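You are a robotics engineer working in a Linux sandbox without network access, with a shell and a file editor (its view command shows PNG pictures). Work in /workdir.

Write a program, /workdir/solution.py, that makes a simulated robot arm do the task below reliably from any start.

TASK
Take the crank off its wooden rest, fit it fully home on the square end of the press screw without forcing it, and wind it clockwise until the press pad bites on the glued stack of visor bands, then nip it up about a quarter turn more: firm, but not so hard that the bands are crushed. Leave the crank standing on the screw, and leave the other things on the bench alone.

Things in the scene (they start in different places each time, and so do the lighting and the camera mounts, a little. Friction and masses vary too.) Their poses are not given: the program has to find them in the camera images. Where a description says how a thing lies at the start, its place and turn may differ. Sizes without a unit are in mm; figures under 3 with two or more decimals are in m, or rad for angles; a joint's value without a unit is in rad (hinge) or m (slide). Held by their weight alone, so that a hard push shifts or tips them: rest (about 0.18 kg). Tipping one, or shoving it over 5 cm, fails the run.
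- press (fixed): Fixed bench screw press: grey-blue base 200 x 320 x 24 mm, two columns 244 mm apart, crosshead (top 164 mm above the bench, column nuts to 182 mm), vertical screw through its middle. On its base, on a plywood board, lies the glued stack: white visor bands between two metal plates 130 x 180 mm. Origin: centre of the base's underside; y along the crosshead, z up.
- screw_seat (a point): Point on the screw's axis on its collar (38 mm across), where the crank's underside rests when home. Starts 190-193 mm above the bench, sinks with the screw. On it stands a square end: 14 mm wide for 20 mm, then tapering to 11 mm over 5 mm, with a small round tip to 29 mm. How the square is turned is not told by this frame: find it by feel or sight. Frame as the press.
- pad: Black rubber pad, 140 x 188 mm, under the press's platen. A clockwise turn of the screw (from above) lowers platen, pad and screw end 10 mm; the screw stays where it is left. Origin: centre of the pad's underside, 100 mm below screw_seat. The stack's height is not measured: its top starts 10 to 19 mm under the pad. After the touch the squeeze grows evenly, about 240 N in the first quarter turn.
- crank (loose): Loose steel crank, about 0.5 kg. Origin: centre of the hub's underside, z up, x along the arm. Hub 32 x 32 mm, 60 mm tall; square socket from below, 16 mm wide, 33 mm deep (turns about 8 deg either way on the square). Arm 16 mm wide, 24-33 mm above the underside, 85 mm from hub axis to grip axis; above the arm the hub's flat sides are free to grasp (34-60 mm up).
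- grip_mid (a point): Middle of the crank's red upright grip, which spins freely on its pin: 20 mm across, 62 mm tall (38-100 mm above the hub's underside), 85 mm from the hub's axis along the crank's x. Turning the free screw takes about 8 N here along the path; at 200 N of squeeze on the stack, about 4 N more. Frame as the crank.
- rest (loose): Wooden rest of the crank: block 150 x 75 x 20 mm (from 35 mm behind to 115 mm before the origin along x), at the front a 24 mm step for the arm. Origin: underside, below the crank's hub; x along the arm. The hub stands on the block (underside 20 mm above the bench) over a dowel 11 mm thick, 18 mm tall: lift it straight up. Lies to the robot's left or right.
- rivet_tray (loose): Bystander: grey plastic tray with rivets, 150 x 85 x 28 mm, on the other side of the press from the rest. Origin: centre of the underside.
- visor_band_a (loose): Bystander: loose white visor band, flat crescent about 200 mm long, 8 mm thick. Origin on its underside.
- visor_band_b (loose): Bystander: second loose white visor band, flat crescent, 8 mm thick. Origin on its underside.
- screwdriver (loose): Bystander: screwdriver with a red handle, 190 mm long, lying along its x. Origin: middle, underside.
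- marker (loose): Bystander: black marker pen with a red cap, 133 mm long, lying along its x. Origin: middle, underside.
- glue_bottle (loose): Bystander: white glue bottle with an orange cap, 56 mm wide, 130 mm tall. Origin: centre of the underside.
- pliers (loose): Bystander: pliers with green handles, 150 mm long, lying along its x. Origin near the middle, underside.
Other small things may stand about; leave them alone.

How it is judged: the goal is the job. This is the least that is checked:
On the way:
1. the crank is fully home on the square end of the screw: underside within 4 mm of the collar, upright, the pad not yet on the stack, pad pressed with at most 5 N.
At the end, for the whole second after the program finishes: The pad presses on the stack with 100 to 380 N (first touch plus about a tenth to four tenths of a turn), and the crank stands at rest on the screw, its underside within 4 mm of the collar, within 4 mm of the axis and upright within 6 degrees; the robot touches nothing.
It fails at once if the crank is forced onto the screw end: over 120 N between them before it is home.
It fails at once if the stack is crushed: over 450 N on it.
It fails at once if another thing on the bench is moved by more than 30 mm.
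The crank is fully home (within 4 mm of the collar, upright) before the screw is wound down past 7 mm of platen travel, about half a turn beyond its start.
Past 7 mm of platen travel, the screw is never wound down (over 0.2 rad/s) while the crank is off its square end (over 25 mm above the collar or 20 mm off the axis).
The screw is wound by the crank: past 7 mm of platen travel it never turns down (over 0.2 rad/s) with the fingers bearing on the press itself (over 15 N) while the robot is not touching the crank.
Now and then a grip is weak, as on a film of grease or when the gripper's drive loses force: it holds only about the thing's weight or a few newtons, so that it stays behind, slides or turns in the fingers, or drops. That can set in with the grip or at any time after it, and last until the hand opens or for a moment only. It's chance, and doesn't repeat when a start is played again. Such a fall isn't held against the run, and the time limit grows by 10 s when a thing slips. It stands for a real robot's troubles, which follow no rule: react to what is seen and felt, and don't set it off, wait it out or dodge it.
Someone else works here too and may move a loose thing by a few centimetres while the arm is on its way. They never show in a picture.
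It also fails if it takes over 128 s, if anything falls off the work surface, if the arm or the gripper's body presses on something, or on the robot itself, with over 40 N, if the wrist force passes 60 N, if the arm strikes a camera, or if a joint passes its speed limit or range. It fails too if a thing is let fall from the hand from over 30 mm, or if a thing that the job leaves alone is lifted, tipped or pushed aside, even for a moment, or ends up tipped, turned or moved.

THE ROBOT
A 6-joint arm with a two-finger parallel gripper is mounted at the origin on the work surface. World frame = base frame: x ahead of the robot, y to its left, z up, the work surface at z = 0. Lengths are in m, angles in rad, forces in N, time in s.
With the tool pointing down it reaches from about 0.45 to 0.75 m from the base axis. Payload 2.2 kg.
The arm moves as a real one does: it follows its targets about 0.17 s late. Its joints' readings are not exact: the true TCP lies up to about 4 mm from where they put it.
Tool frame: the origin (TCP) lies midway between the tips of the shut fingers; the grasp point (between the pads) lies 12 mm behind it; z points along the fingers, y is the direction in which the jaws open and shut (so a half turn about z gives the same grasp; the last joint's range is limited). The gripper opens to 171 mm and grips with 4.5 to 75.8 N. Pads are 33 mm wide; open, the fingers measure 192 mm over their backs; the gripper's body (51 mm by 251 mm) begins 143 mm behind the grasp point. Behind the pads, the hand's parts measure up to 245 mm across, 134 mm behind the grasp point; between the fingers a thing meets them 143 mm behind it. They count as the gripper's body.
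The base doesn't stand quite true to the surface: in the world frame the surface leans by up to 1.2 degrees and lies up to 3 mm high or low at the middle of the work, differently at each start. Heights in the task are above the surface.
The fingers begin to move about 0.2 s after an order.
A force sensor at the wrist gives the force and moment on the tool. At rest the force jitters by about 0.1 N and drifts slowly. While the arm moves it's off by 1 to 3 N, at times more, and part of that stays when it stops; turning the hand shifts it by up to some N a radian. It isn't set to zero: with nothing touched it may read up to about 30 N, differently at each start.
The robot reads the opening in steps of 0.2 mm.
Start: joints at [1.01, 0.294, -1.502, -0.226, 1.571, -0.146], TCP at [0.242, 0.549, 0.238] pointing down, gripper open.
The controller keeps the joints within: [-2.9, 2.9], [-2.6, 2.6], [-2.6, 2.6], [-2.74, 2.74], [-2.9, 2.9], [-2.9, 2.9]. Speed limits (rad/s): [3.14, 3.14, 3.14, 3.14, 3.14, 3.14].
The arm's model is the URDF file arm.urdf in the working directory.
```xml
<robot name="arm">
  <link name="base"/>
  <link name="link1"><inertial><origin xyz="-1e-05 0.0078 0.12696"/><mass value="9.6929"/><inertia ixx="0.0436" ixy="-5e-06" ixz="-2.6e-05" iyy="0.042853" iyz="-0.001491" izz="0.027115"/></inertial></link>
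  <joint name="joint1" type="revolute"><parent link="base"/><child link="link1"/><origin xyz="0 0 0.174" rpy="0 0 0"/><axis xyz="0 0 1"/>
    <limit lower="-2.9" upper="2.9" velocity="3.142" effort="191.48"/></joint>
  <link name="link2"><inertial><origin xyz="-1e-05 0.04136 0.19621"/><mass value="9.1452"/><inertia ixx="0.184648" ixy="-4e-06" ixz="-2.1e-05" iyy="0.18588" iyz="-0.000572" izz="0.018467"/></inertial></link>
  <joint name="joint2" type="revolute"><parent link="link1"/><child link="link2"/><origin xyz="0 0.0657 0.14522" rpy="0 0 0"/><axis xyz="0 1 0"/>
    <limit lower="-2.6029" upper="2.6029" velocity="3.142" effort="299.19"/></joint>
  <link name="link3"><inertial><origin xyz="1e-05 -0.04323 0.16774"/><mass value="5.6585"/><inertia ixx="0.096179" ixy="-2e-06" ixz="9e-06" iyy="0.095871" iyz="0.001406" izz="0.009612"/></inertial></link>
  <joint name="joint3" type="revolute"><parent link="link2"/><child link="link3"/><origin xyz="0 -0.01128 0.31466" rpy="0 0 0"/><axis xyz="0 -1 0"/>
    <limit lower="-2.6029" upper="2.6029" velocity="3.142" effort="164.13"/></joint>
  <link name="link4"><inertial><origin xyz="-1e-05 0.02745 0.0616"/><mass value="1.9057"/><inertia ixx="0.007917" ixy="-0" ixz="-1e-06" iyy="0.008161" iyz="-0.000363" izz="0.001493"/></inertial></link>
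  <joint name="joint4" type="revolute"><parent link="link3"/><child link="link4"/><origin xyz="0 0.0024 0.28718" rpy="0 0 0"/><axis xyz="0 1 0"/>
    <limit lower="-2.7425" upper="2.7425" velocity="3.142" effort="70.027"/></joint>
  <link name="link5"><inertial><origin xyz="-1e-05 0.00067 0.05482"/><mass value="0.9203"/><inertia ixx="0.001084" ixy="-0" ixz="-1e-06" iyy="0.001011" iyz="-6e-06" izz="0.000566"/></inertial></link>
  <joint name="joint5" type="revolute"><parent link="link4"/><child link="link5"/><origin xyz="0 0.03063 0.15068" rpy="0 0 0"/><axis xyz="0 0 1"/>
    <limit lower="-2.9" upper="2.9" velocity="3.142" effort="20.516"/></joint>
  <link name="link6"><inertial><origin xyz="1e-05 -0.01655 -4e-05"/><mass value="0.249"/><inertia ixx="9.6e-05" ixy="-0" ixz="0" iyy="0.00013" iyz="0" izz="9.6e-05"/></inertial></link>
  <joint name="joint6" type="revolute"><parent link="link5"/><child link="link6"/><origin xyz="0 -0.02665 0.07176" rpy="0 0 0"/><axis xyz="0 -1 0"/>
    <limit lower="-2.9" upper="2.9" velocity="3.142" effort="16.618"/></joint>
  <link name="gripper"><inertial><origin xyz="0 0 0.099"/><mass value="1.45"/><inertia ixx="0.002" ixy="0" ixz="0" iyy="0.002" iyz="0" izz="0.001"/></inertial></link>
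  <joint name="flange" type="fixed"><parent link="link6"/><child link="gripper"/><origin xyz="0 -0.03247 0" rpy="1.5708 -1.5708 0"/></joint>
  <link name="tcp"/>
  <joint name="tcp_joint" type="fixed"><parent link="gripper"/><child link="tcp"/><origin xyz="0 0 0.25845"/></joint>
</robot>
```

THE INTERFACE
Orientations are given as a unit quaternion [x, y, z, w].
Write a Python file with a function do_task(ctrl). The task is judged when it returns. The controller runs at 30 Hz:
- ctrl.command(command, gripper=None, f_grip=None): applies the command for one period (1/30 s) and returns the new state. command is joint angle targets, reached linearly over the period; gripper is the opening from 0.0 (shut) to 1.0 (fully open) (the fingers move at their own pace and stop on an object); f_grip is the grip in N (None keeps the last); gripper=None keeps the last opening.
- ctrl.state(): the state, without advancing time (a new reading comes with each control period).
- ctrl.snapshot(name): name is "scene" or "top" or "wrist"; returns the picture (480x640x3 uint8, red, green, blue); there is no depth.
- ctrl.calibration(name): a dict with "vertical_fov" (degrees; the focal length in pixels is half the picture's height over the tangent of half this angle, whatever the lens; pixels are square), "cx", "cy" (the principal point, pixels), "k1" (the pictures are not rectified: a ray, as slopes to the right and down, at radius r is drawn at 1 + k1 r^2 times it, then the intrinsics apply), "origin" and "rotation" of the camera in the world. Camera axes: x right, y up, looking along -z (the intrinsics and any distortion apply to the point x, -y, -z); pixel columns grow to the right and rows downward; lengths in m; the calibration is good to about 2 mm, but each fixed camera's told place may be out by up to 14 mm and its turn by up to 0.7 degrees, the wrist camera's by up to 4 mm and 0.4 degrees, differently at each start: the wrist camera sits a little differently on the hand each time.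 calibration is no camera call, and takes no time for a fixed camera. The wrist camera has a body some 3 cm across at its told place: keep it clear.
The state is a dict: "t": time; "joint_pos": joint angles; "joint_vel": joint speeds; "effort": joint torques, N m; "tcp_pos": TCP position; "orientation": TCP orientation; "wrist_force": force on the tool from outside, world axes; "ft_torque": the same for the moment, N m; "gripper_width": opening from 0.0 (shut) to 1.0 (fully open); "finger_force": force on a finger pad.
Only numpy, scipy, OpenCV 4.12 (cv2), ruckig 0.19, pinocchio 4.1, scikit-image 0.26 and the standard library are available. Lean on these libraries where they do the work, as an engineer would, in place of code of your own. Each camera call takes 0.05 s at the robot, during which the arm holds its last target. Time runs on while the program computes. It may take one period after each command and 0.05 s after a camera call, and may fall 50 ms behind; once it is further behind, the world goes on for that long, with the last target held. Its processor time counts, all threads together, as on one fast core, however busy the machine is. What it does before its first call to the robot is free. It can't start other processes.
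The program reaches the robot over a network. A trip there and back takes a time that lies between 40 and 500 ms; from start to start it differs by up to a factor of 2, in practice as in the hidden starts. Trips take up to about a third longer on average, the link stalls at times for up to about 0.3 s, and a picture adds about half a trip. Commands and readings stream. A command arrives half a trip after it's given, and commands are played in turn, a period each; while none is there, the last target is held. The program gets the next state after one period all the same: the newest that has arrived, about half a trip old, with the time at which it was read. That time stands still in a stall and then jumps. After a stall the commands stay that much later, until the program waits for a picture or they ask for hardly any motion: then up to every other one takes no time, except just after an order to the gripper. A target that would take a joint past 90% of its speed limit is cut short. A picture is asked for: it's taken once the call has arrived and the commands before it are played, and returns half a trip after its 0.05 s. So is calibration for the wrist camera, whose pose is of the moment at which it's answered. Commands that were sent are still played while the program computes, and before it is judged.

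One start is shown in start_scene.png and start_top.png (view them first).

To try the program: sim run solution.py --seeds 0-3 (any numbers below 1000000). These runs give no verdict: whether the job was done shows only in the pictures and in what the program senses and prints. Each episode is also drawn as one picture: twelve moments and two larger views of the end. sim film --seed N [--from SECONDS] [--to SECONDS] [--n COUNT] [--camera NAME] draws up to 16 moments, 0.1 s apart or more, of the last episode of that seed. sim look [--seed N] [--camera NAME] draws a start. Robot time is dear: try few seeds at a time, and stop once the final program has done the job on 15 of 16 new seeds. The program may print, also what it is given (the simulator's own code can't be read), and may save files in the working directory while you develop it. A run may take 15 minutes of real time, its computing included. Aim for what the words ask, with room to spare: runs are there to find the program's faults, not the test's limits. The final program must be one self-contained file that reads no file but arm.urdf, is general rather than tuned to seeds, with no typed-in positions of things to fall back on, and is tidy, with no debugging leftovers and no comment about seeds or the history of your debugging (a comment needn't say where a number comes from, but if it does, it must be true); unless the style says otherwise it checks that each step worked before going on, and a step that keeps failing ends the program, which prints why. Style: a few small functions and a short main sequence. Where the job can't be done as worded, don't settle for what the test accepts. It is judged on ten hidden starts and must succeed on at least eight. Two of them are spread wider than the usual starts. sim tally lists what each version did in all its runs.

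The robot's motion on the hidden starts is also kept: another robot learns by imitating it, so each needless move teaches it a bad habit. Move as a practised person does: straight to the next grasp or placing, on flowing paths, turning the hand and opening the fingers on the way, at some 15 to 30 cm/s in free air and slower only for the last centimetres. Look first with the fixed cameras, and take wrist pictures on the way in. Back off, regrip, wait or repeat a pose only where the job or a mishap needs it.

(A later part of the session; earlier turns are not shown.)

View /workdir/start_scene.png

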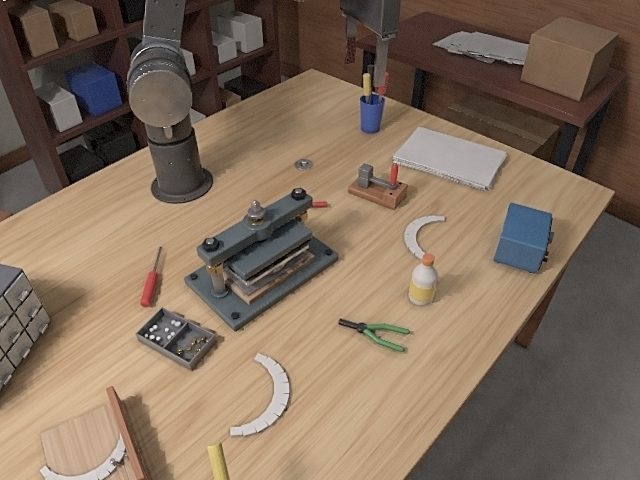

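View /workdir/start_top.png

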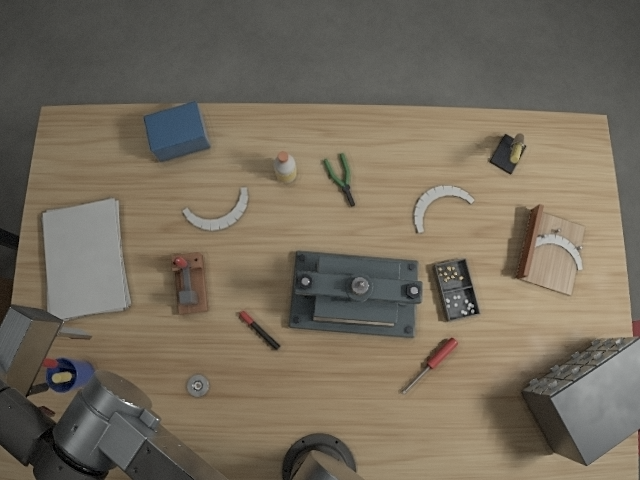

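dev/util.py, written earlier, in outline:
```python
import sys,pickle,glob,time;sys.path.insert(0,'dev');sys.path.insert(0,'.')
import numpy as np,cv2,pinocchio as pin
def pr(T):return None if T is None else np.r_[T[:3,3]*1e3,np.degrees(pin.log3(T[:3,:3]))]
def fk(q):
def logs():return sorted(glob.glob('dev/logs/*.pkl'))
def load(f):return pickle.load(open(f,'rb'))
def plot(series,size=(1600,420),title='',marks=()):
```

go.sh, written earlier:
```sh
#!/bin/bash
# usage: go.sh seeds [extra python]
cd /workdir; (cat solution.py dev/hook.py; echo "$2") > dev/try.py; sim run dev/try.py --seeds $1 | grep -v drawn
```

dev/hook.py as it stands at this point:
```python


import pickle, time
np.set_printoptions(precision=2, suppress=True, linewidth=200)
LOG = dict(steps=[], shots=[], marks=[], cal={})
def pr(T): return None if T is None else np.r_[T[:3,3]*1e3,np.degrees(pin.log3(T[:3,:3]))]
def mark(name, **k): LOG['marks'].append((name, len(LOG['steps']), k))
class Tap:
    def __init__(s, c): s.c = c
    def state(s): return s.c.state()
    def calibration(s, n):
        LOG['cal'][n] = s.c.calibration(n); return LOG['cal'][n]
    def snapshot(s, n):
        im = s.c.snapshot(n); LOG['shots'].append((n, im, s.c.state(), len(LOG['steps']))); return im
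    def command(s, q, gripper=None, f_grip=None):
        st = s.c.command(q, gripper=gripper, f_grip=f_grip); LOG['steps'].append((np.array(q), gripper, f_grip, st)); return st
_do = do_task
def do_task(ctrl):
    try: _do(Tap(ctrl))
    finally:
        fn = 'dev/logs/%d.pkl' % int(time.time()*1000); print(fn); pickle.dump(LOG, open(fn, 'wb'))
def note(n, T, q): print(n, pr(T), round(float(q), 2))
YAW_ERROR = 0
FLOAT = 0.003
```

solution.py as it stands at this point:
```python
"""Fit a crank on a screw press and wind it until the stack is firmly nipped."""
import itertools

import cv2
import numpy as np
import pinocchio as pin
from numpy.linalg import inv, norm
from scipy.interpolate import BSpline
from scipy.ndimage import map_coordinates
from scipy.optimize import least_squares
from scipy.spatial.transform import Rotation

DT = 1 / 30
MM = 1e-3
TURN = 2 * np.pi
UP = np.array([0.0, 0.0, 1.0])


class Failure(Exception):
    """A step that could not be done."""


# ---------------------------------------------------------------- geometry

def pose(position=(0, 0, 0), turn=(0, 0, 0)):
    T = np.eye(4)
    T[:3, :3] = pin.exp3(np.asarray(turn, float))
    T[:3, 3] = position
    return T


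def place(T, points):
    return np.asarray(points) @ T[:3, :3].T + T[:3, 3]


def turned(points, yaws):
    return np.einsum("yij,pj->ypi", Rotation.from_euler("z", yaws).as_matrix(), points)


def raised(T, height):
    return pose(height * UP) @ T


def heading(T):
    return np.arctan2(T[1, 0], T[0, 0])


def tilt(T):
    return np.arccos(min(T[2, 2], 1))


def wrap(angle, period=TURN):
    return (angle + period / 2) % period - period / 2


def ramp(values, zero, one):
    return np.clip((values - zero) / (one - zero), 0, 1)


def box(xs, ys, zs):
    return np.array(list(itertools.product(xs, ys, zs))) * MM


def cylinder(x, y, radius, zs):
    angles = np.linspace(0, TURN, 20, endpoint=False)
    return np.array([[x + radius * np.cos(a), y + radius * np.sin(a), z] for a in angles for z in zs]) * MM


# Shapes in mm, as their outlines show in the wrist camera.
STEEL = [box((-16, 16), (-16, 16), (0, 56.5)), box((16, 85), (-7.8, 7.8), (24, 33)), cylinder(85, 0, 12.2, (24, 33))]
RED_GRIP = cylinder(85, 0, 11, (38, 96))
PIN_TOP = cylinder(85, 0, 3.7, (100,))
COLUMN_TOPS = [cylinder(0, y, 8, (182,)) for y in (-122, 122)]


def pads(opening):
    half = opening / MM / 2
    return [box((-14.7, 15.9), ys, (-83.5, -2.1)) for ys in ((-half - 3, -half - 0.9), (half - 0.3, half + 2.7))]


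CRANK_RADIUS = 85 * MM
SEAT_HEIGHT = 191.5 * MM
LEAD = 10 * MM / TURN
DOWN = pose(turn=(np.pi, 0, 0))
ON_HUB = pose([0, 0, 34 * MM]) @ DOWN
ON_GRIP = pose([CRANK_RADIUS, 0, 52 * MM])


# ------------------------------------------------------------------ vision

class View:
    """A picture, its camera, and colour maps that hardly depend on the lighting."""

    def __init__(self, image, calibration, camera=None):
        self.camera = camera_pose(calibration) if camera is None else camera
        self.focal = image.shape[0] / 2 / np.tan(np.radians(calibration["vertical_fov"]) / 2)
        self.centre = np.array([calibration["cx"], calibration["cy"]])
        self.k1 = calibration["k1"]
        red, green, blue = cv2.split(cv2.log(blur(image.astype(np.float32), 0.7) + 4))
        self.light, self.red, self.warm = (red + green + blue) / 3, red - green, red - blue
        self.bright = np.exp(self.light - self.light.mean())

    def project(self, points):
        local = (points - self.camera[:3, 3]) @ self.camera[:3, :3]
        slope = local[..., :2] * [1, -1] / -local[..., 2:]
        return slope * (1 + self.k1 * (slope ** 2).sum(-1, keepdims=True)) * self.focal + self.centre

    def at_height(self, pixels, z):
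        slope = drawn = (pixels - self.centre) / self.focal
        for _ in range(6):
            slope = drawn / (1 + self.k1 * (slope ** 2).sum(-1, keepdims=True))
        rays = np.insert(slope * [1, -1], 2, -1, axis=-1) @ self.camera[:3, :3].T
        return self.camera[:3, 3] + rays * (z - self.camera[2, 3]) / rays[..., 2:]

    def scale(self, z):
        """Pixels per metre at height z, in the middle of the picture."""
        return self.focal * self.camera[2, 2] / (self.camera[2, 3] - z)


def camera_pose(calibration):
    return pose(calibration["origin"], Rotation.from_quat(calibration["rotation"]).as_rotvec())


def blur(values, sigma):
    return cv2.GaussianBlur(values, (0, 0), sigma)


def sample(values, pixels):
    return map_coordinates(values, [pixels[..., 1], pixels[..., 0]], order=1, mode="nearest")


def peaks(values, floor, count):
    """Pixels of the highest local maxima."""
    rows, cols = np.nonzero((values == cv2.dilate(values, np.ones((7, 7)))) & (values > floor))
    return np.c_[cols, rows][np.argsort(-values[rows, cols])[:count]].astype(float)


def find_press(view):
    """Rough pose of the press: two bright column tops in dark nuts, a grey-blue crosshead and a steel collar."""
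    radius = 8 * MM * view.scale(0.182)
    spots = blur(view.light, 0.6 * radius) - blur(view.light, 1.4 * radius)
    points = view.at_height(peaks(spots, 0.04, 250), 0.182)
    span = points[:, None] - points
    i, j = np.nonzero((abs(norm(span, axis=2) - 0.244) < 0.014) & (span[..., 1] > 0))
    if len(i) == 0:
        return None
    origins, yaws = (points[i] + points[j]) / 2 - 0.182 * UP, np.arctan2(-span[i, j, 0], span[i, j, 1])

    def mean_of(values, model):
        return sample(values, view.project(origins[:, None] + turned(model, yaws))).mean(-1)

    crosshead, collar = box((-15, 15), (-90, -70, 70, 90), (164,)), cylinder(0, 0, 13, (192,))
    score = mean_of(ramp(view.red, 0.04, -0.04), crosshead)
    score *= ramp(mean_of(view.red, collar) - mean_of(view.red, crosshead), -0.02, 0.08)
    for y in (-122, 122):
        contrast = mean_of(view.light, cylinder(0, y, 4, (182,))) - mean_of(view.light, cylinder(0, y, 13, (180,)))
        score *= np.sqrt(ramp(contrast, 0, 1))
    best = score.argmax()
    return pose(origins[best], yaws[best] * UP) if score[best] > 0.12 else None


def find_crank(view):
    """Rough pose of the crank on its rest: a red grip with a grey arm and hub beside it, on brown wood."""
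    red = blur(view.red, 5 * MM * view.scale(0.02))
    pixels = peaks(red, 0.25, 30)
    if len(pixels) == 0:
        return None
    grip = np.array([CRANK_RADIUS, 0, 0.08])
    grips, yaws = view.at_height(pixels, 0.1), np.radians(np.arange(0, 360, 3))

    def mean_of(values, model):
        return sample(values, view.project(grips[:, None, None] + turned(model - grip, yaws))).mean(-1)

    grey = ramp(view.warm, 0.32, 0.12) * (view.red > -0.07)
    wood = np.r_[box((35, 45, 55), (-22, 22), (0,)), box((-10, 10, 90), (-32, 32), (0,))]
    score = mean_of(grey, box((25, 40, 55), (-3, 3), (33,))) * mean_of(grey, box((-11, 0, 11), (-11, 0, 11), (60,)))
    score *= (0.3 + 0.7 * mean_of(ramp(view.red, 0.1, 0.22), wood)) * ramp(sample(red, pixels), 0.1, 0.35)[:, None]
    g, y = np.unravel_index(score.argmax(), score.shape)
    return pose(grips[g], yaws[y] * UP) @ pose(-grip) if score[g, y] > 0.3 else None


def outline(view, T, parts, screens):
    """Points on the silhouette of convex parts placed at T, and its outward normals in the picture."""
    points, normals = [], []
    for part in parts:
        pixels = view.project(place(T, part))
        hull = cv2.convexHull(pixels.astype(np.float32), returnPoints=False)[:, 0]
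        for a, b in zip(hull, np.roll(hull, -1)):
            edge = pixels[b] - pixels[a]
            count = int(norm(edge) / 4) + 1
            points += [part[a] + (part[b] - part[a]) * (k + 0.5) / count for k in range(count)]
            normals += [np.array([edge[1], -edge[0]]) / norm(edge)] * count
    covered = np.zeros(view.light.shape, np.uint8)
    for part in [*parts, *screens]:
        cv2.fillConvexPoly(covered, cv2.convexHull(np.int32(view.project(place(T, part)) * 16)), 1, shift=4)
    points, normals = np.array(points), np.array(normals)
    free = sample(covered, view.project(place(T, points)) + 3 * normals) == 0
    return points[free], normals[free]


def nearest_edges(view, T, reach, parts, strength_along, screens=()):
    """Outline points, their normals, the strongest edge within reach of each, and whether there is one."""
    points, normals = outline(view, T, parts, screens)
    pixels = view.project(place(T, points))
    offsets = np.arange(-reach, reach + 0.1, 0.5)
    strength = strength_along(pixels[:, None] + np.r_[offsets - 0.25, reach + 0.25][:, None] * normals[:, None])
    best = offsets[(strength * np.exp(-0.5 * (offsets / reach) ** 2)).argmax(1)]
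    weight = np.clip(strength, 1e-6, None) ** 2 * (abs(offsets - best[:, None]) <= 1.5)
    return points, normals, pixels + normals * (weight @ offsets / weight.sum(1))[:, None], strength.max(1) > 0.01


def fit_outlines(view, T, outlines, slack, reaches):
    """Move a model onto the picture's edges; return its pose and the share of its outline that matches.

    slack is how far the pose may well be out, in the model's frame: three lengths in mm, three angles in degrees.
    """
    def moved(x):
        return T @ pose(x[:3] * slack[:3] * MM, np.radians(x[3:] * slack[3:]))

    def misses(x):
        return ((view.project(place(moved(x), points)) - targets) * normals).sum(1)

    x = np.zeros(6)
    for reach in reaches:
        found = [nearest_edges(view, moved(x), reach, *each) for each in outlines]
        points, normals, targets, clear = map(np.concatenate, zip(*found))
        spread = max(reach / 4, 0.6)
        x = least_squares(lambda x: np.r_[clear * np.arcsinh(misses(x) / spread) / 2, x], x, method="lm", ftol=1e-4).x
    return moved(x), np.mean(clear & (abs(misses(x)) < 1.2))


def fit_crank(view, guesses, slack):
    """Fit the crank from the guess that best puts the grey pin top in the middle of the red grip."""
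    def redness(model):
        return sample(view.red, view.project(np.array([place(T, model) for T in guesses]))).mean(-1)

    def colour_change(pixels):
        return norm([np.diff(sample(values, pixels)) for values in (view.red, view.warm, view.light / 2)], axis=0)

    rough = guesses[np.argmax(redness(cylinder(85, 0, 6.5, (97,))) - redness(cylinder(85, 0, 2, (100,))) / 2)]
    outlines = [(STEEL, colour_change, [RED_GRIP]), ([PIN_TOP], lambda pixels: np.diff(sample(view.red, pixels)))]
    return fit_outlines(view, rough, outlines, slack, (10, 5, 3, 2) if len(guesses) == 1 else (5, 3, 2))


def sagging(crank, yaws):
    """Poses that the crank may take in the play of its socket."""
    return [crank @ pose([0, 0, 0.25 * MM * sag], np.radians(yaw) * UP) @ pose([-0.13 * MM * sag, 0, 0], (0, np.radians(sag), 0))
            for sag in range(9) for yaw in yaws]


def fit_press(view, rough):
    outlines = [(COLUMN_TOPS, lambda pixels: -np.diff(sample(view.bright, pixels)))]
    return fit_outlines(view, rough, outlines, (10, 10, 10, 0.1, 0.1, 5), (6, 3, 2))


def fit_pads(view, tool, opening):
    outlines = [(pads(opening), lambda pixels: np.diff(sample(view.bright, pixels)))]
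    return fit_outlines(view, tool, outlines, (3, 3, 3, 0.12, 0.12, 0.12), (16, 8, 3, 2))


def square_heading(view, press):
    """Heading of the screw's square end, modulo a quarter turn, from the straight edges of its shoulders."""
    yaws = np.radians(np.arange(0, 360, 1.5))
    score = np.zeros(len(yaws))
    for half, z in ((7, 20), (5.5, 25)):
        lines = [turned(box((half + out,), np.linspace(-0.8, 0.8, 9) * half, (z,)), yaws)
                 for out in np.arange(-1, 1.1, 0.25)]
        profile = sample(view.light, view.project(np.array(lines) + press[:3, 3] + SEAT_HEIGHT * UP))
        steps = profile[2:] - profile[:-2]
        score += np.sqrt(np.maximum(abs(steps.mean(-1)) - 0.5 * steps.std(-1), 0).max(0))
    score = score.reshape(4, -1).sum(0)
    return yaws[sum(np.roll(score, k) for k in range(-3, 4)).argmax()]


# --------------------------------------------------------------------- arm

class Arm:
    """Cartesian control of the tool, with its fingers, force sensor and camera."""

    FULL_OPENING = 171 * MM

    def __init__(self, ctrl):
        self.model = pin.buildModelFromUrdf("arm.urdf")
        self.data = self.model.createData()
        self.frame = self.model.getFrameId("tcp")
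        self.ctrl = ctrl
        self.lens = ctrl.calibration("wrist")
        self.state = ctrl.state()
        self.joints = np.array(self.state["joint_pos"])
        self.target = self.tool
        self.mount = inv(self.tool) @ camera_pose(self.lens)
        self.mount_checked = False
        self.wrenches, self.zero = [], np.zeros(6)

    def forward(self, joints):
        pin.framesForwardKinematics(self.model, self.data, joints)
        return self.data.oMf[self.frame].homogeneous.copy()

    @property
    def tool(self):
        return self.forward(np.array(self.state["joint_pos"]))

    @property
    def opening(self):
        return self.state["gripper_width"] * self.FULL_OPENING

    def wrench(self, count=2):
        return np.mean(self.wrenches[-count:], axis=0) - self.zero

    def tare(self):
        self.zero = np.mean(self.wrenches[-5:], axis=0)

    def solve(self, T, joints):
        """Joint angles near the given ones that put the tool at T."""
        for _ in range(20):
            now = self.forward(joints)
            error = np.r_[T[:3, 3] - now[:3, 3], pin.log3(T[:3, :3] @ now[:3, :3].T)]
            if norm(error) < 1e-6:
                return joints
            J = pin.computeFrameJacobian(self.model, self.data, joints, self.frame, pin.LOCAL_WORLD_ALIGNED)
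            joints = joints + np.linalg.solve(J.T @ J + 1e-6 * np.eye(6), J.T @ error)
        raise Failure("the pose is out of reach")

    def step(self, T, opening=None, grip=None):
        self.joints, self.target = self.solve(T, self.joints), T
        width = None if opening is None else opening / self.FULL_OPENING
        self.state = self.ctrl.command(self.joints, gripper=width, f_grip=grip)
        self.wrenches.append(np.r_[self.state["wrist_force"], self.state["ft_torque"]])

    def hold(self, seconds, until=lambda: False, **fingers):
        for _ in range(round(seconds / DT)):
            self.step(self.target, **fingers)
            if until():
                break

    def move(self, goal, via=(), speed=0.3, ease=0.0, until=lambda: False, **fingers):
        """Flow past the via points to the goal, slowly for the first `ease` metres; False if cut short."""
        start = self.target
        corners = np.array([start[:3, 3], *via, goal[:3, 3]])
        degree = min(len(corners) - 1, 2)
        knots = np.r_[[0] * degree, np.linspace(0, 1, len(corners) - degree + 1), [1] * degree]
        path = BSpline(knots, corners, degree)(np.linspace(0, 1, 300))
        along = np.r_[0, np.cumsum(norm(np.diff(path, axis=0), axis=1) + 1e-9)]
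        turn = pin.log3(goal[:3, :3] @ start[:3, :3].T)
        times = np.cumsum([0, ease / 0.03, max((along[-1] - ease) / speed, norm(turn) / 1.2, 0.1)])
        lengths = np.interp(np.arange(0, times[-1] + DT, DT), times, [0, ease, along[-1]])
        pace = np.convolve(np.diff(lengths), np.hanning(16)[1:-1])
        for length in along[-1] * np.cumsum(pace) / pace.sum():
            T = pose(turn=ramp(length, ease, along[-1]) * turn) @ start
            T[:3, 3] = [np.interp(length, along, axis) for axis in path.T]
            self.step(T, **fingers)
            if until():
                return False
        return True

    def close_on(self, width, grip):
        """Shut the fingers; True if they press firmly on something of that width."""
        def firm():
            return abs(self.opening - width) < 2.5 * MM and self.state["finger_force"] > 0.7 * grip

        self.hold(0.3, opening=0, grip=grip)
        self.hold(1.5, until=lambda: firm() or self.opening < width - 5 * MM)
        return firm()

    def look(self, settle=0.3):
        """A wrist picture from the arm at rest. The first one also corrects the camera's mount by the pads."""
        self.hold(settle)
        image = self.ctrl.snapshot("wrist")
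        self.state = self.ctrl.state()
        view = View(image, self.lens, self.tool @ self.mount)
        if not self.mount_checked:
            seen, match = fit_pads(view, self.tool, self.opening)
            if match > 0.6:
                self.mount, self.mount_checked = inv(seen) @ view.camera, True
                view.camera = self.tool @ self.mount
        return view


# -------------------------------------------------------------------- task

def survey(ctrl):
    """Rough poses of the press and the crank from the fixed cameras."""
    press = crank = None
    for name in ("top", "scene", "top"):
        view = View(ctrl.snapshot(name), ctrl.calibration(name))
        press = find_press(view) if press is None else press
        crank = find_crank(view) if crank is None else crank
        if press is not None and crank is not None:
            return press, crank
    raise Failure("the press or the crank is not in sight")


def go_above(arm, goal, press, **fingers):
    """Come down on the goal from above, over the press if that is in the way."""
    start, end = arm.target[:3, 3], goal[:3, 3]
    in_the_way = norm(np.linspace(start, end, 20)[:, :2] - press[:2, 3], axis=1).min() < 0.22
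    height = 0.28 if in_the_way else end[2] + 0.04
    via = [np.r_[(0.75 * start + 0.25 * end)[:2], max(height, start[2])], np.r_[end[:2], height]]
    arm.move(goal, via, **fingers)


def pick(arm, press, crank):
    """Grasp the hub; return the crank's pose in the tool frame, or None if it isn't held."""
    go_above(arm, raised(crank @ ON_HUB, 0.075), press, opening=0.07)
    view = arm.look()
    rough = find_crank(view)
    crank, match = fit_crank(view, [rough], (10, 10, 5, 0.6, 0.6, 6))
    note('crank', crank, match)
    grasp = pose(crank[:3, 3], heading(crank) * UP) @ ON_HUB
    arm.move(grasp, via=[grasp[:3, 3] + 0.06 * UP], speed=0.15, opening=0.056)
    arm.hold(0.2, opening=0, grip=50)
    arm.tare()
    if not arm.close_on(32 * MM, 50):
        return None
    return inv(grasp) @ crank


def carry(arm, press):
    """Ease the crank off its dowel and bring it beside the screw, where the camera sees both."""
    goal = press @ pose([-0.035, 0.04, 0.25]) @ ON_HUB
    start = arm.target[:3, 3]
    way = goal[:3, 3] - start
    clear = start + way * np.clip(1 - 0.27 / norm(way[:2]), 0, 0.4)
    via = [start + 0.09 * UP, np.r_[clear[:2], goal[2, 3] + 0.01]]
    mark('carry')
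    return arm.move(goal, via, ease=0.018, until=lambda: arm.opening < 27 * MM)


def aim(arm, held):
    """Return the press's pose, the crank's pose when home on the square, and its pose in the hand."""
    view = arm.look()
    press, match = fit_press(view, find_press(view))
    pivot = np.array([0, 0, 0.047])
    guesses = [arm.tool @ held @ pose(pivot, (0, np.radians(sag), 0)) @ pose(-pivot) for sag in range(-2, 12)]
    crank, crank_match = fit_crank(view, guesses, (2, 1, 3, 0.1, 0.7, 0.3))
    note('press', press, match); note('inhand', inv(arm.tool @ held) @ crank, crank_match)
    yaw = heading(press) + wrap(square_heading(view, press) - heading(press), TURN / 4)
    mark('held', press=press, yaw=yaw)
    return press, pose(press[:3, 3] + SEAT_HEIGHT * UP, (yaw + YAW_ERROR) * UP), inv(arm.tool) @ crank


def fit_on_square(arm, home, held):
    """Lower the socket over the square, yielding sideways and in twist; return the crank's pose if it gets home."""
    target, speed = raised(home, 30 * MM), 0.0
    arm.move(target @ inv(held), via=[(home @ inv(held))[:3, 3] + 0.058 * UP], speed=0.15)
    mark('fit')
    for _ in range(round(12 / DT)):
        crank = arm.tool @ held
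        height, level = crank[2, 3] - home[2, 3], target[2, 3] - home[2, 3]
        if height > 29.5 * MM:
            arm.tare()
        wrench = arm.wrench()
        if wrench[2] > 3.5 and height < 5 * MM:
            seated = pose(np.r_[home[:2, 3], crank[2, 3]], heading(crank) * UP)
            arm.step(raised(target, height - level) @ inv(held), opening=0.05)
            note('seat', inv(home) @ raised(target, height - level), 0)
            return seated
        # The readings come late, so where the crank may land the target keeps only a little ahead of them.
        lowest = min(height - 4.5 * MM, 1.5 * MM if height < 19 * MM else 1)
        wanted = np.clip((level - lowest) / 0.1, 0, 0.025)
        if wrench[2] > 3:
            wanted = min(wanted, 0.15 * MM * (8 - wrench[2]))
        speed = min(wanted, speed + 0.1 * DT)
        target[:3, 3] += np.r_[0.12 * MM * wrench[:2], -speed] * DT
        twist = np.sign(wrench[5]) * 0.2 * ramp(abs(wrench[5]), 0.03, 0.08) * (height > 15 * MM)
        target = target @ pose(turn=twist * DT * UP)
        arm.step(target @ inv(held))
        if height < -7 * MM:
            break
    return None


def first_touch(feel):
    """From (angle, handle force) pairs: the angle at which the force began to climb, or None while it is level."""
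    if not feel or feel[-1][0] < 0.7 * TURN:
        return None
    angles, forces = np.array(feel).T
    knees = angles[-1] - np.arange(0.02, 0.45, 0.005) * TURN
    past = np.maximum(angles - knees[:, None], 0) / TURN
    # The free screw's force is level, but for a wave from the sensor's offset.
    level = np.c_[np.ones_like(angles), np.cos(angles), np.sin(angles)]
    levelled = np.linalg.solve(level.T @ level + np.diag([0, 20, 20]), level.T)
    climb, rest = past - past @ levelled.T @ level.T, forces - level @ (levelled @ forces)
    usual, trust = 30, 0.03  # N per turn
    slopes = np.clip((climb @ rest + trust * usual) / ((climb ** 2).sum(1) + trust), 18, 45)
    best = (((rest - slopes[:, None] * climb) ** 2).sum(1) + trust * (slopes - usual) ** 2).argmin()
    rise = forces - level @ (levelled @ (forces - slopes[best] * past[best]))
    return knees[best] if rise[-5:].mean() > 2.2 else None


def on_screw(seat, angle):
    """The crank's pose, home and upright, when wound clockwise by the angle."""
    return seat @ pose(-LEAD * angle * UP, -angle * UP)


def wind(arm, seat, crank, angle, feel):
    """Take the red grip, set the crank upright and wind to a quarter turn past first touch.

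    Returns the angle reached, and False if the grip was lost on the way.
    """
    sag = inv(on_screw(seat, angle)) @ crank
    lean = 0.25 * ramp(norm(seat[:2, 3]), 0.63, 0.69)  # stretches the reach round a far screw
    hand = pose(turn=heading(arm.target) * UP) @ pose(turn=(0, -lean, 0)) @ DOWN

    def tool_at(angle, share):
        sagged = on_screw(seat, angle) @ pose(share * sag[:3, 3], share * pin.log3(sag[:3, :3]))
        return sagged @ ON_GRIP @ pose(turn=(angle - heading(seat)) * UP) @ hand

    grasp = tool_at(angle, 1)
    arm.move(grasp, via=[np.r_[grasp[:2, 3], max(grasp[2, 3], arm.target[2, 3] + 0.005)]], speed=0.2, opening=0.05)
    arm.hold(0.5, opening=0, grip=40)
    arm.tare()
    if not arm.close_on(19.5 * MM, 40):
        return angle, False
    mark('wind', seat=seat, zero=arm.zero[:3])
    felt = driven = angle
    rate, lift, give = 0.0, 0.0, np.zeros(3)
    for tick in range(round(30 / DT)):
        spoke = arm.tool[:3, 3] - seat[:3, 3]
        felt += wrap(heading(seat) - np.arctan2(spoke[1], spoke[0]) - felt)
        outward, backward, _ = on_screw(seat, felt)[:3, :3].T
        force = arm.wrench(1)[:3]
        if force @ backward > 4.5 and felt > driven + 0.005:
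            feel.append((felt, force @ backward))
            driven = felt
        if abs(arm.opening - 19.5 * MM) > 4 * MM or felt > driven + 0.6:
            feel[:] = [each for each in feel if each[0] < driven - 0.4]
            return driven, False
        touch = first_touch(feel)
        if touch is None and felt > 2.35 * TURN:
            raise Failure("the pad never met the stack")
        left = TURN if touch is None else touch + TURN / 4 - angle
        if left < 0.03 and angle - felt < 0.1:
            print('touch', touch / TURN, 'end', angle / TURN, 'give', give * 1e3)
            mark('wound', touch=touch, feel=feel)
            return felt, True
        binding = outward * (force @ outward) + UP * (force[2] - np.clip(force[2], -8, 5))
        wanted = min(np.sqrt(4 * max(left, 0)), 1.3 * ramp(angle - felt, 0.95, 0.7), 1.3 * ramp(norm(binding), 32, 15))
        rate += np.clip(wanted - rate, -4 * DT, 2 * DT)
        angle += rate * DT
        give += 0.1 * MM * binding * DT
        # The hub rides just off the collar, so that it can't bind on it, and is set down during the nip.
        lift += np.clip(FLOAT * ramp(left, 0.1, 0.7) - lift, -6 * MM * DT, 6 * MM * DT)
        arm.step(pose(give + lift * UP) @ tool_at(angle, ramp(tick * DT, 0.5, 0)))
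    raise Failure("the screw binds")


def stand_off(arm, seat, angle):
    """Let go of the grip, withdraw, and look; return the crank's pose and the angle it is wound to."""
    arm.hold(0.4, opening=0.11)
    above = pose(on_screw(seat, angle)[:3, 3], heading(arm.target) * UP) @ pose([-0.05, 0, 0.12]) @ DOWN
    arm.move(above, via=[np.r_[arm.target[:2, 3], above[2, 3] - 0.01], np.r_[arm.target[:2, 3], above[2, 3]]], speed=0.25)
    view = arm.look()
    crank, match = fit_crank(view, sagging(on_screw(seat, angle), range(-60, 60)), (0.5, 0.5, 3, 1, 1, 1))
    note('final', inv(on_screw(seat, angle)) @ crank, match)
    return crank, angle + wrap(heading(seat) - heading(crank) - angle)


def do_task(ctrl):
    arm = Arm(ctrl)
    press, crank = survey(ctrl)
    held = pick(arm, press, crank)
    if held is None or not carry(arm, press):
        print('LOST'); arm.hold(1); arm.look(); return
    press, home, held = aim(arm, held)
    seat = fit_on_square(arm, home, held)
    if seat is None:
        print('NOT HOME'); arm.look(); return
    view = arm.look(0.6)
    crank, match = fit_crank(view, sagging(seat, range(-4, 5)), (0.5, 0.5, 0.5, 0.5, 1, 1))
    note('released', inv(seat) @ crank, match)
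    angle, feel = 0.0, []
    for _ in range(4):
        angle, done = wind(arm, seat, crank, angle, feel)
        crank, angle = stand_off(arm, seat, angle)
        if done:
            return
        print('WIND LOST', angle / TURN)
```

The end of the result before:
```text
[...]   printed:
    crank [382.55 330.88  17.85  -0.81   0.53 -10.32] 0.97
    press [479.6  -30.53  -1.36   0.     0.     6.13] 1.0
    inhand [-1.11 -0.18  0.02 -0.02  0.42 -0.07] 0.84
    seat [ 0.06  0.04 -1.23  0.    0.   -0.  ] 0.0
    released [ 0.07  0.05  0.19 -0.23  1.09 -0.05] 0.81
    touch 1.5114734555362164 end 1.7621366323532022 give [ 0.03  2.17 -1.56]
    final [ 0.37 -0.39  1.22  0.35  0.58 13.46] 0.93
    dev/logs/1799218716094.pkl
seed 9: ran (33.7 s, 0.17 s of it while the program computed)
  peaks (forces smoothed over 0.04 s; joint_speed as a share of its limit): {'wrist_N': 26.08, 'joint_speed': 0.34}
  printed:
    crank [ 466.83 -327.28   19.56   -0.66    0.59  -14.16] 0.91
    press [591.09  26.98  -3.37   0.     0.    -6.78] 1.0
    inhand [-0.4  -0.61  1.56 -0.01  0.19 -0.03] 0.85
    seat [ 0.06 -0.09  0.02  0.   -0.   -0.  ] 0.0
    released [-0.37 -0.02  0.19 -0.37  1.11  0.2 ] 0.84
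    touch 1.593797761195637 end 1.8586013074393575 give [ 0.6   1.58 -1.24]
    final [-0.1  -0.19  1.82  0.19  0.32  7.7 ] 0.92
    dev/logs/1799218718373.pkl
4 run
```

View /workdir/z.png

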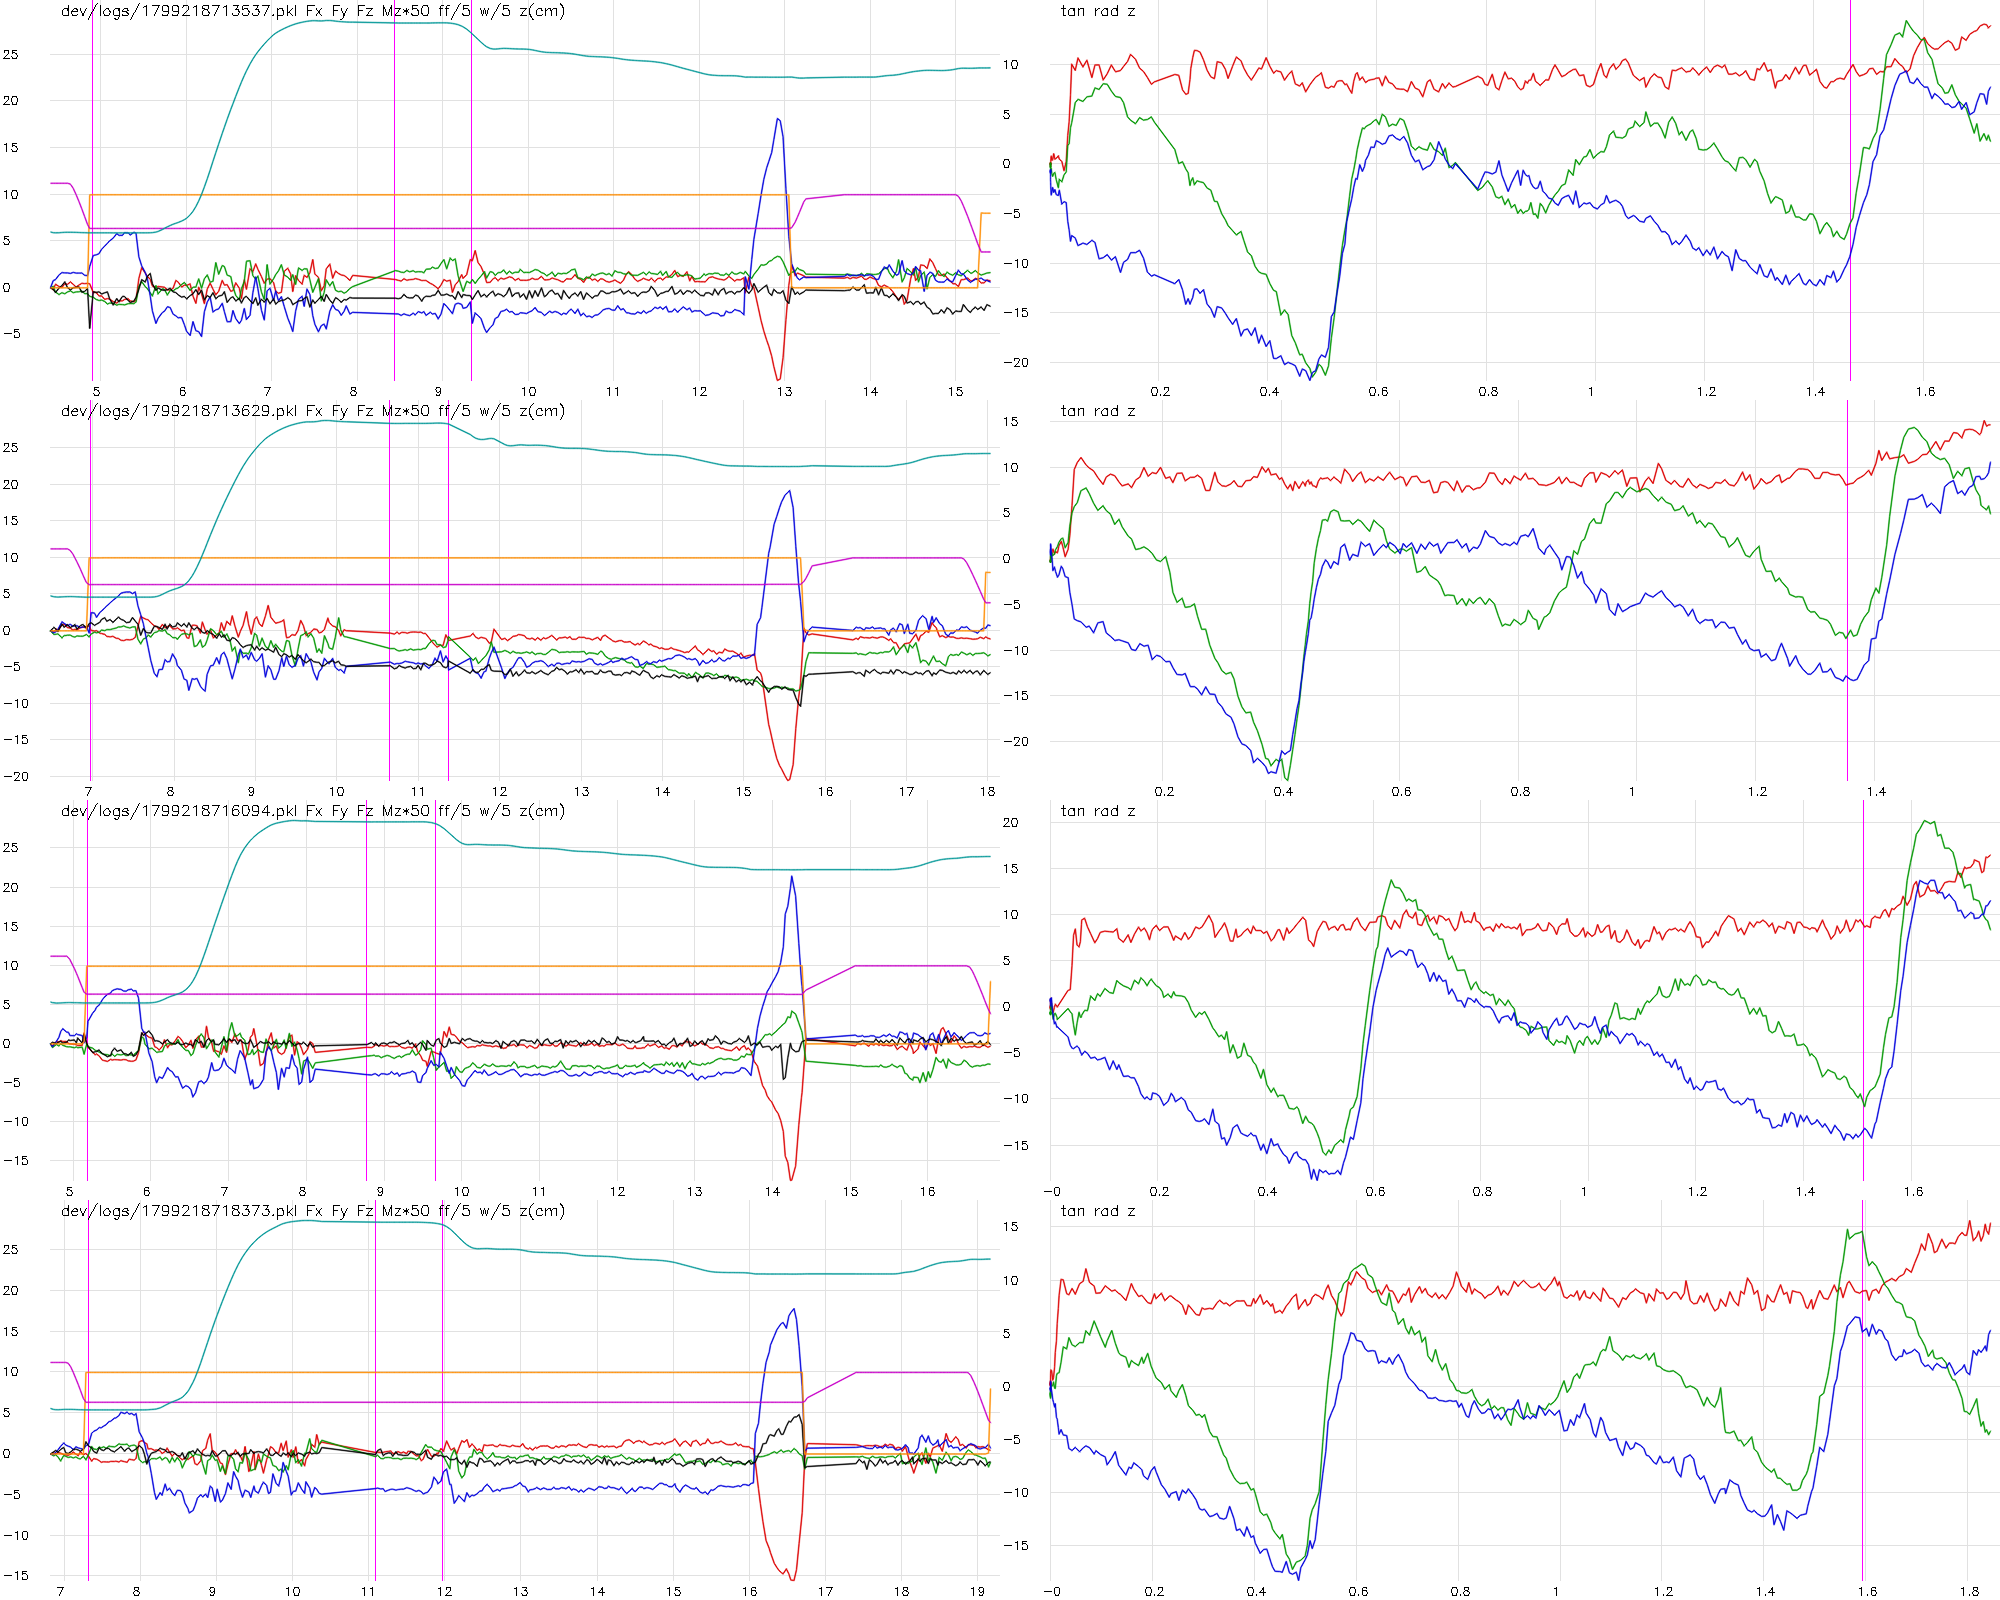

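```bash
cd /workdir; python - <<'E'
s=open('solution.py').read()
s=s.replace("""            mark('wound', touch=touch, feel=feel)
""","""            mark('wound', touch=touch, feel=feel)
            arm.move(pose(give) @ tool_at(angle - 0.11, 0))  # let go under load, the crank would kick back
""")
s=s.replace("lowest = min(height - 4.5 * MM, 1.5 * MM if height < 19 * MM else 1)","lowest = height - 4.5 * MM if height > 19 * MM else min(height - 3.5 * MM, 2 * MM)")
s=s.replace("for sag in range(-2, 12)]","for sag in range(-2, 50)]")
open('solution.py','w').write(s)
E
sed -i 's/FLOAT = 0.003/FLOAT = 0.002/' dev/hook.py; dev/go.sh 10-17
```

```text
seed 10: ran (30.87 s, 0.17 s of it while the program computed)
  peaks (forces smoothed over 0.04 s; joint_speed as a share of its limit): {'wrist_N': 24.96, 'joint_speed': 0.35}
  printed:
    crank [ 446.14 -374.04   15.8     0.32    0.85   -1.85] 0.95
    press [659.58  -4.62  -2.63   0.     0.    -2.85] 1.0
    inhand [-0.54  0.6   1.86 -0.09  0.33 -0.34] 0.83
    seat [ 0.35 -0.17  0.83  0.    0.   -0.  ] 0.0
    released [-0.02 -0.78  0.13 -0.37  1.63 -0.7 ] 0.75
    touch 1.5847557144214297 end 1.8451639546812022 give [ 0.81 -0.19 -0.58]
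    final [-0.32 -0.84  2.76  0.59  0.01 10.12] 0.85
    dev/logs/1799218819811.pkl
seed 11: ran (34.26 s, 0.17 s of it while the program computed)
  peaks (forces smoothed over 0.04 s; joint_speed as a share of its limit): {'wrist_N': 29.92, 'joint_speed': 0.29}
  printed:
    crank [ 413.43 -404.22   14.57   -0.53    0.1   -15.47] 0.94
    press [440.23  81.15  -5.75   0.     0.   -11.2 ] 1.0
    inhand [ 0.3  -0.43  2.09 -0.04 -0.18 -0.11] 0.87
    seat [-0.03  0.03  1.12  0.    0.    0.  ] 0.0
    released [ 0.16  0.06 -0.07 -0.68  0.37 -0.22] 0.79
    touch 1.814394484120596 end 2.070618501784515 give [ 0.6   1.51 -1.79]
    final [-0.09 -0.91 -3.11 -0.39  0.28  9.64] 0.94
    dev/logs/1799218822073.pkl
seed 12: ran (28.5 s, 0.16 s of it while the program computed)
  peaks (forces smoothed over 0.04 s; joint_speed as a share of its limit): {'wrist_N': 27.39, 'joint_speed': 0.34}
  printed:
    crank [494.01 199.13  15.49  -0.64  -0.2  -16.21] 0.92
    press [ 518.72 -112.8    -0.06    0.      0.     -9.62] 1.0
    inhand [ 0.62 -0.24  1.19  0.04 -0.21 -0.21] 0.86
    seat [-0.09 -0.03  1.39  0.   -0.   -0.  ] 0.0
    released [-0.21  0.05  0.52 -0.38 -0.19  0.08] 0.83
    touch 1.5146347899811903 end 1.769033849490101 give [ 0.97  1.53 -1.2 ]
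    final [-0.28 -0.51  1.29 -0.89  0.79 12.32] 0.87
    dev/logs/1799218816214.pkl
seed 13: ran (34.79 s, 0.16 s of it while the program computed)
  peaks (forces smoothed over 0.04 s; joint_speed as a share of its limit): {'wrist_N': 23.29, 'joint_speed': 0.33}
  printed:
    crank [466.1  320.06  20.81  -0.53   0.85 -22.53] 0.91
    press [576.54  -5.48  -1.97   0.     0.    -5.7 ] 1.0
    inhand [-0.3  -0.66  0.46  0.05  0.12  0.11] 0.9
    seat [0.05 0.04 1.73 0.   0.   0.  ] 0.0
    released [-0.37  0.02  0.03 -0.33  1.05 -1.21] 0.74
    touch 1.890224529770846 end 2.1416677416864793 give [ 0.23  0.95 -1.  ]
    final [-0.43 -1.04 -0.45 -0.53  0.7   7.84] 0.89
    dev/logs/1799218823389.pkl
seed 14: ran (27.55 s, 0.12 s of it while the program computed)
  peaks (forces smoothed over 0.04 s; joint_speed as a share of its limit): {'wrist_N': 24.02, 'joint_speed': 0.36}
  printed:
    crank [553.13 249.84  15.35  -0.67  -0.03  -5.42] 0.96
    press [546.36 -16.86  -2.98   0.     0.     7.85] 1.0
    inhand [ 0.24 -0.59  0.49  0.04 -0.2   0.17] 0.9
    seat [ 0.03 -0.05  1.03  0.   -0.    0.  ] 0.0
    released [ 0.58 -0.4  -0.   -0.51  0.69 -0.31] 0.88
    touch 1.3148039736188468 end 1.5648224541591496 give [ 1.06  1.04 -1.76]
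    final [-0.3  -0.17 -0.35  0.37  0.25  8.2 ] 0.88
    dev/logs/1799218843187.pkl
seed 15: ran (28.85 s, 0.17 s of it while the program computed)
  peaks (forces smoothed over 0.04 s; joint_speed as a share of its limit): {'wrist_N': 25.46, 'joint_speed': 0.42}
  printed:
    crank [511.1  361.83  19.76   0.55   0.41  20.18] 0.96
    press [572.4  -56.29  -6.07   0.     0.   -10.74] 1.0
    inhand [ 0.42  0.67  1.18 -0.11 -0.07 -0.25] 0.81
    seat [ 0.08 -0.17  1.17  0.   -0.   -0.  ] 0.0
    released [ 0.26 -0.47 -0.07  0.69  0.42 -0.49] 0.94
    touch 1.5781573976850922 end 1.8332118794606667 give [ 0.73  0.98 -1.8 ]
    final [-0.67  0.31  0.63  0.29 -0.97  7.13] 0.74
    dev/logs/1799218848293.pkl
seed 16: ran (30.67 s, 0.11 s of it while the program computed)
  peaks (forces smoothed over 0.04 s; joint_speed as a share of its limit): {'wrist_N': 24.96, 'joint_speed': 0.4}
  printed:
    crank [ 527.   -355.03   26.57   -0.13    0.12   -9.4 ] 0.96
    press [504.67 -13.59   5.34  -0.     0.    -3.91] 1.0
    inhand [-0.66 -0.25  1.76 -0.14  0.37 -0.29] 0.9
    seat [ 0.01 -0.08  0.75  0.    0.   -0.  ] 0.0
    released [ 0.1  -0.84  0.19 -0.53  0.8  -0.52] 0.87
    touch 1.2813574672572774 end 1.5366425956234464 give [ 1.29  1.02 -1.3 ]
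    final [ 0.01  0.13 -1.12  0.22 -0.07  9.58] 0.94
    dev/logs/1799218851409.pkl
seed 17: ran (30.83 s, 0.12 s of it while the program computed)
  peaks (forces smoothed over 0.04 s; joint_speed as a share of its limit): {'wrist_N': 30.82, 'joint_speed': 0.29}
  printed:
    crank [494.95 294.    21.78   0.03   0.34 -18.25] 0.91
    press [ 525.04 -124.21   -3.89    0.     -0.     -3.49] 1.0
    inhand [-0.44  0.13  0.77  0.05  0.17  0.02] 0.87
    seat [-0.01 -0.01  1.26  0.    0.   -0.  ] 0.0
    released [ 0.22  0.13 -0.23  0.6   1.07 -0.34] 0.86
    touch 1.4866146555970527 end 1.749276232819683 give [ 1.35  1.21 -1.69]
    final [-0.21 -0.38  0.12 -0.3  -0.29  8.9 ] 0.94
    dev/logs/1799218853465.pkl
8 run
```

```bash
cd /workdir; cat > dev/t15.py <<'E'
from util import *
from solution import *
ims=[]
for fn in logs()[-8:]:
    d=load(fn);S=[s[3] for s in d['steps']];mk={n:(i,k) for n,i,k in d['marks']}
    k=mk['wind'][1];e=mk['wound'][0];sl=slice(e-10,e+45);S=S[sl]
    t=np.array([s['t'] for s in S]);F=np.array([s['wrist_force'] for s in S])-k['zero'];P=np.array([s['tcp_pos'] for s in S]);C=np.array([fk(s[0])[:3,3] for s in d['steps'][sl]])
    r=P[:,:2]-k['seat'][:2,3];a=np.unwrap(np.arctan2(r[:,1],r[:,0]));r=C[:,:2]-k['seat'][:2,3];ac=np.arctan2(r[:,1],r[:,0])
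    ims.append(plot([(t,-F[:,0]*np.sin(a)+F[:,1]*np.cos(a)),(t,np.degrees(a-a[9])),(t[:40],np.degrees(wrap(ac-a[9]))[:40]),(t,np.array([s['finger_force'] for s in S])/4),(t,F[:,2])],(500,400),'Ft,ang,cmd,ff,Fz %.0f'%np.degrees(a[9]),[t[9]]))
cv2.imwrite('z.png',np.vstack([np.hstack(ims[:4]),np.hstack(ims[4:])]))
E
python dev/t15.py
```

View /workdir/z.png

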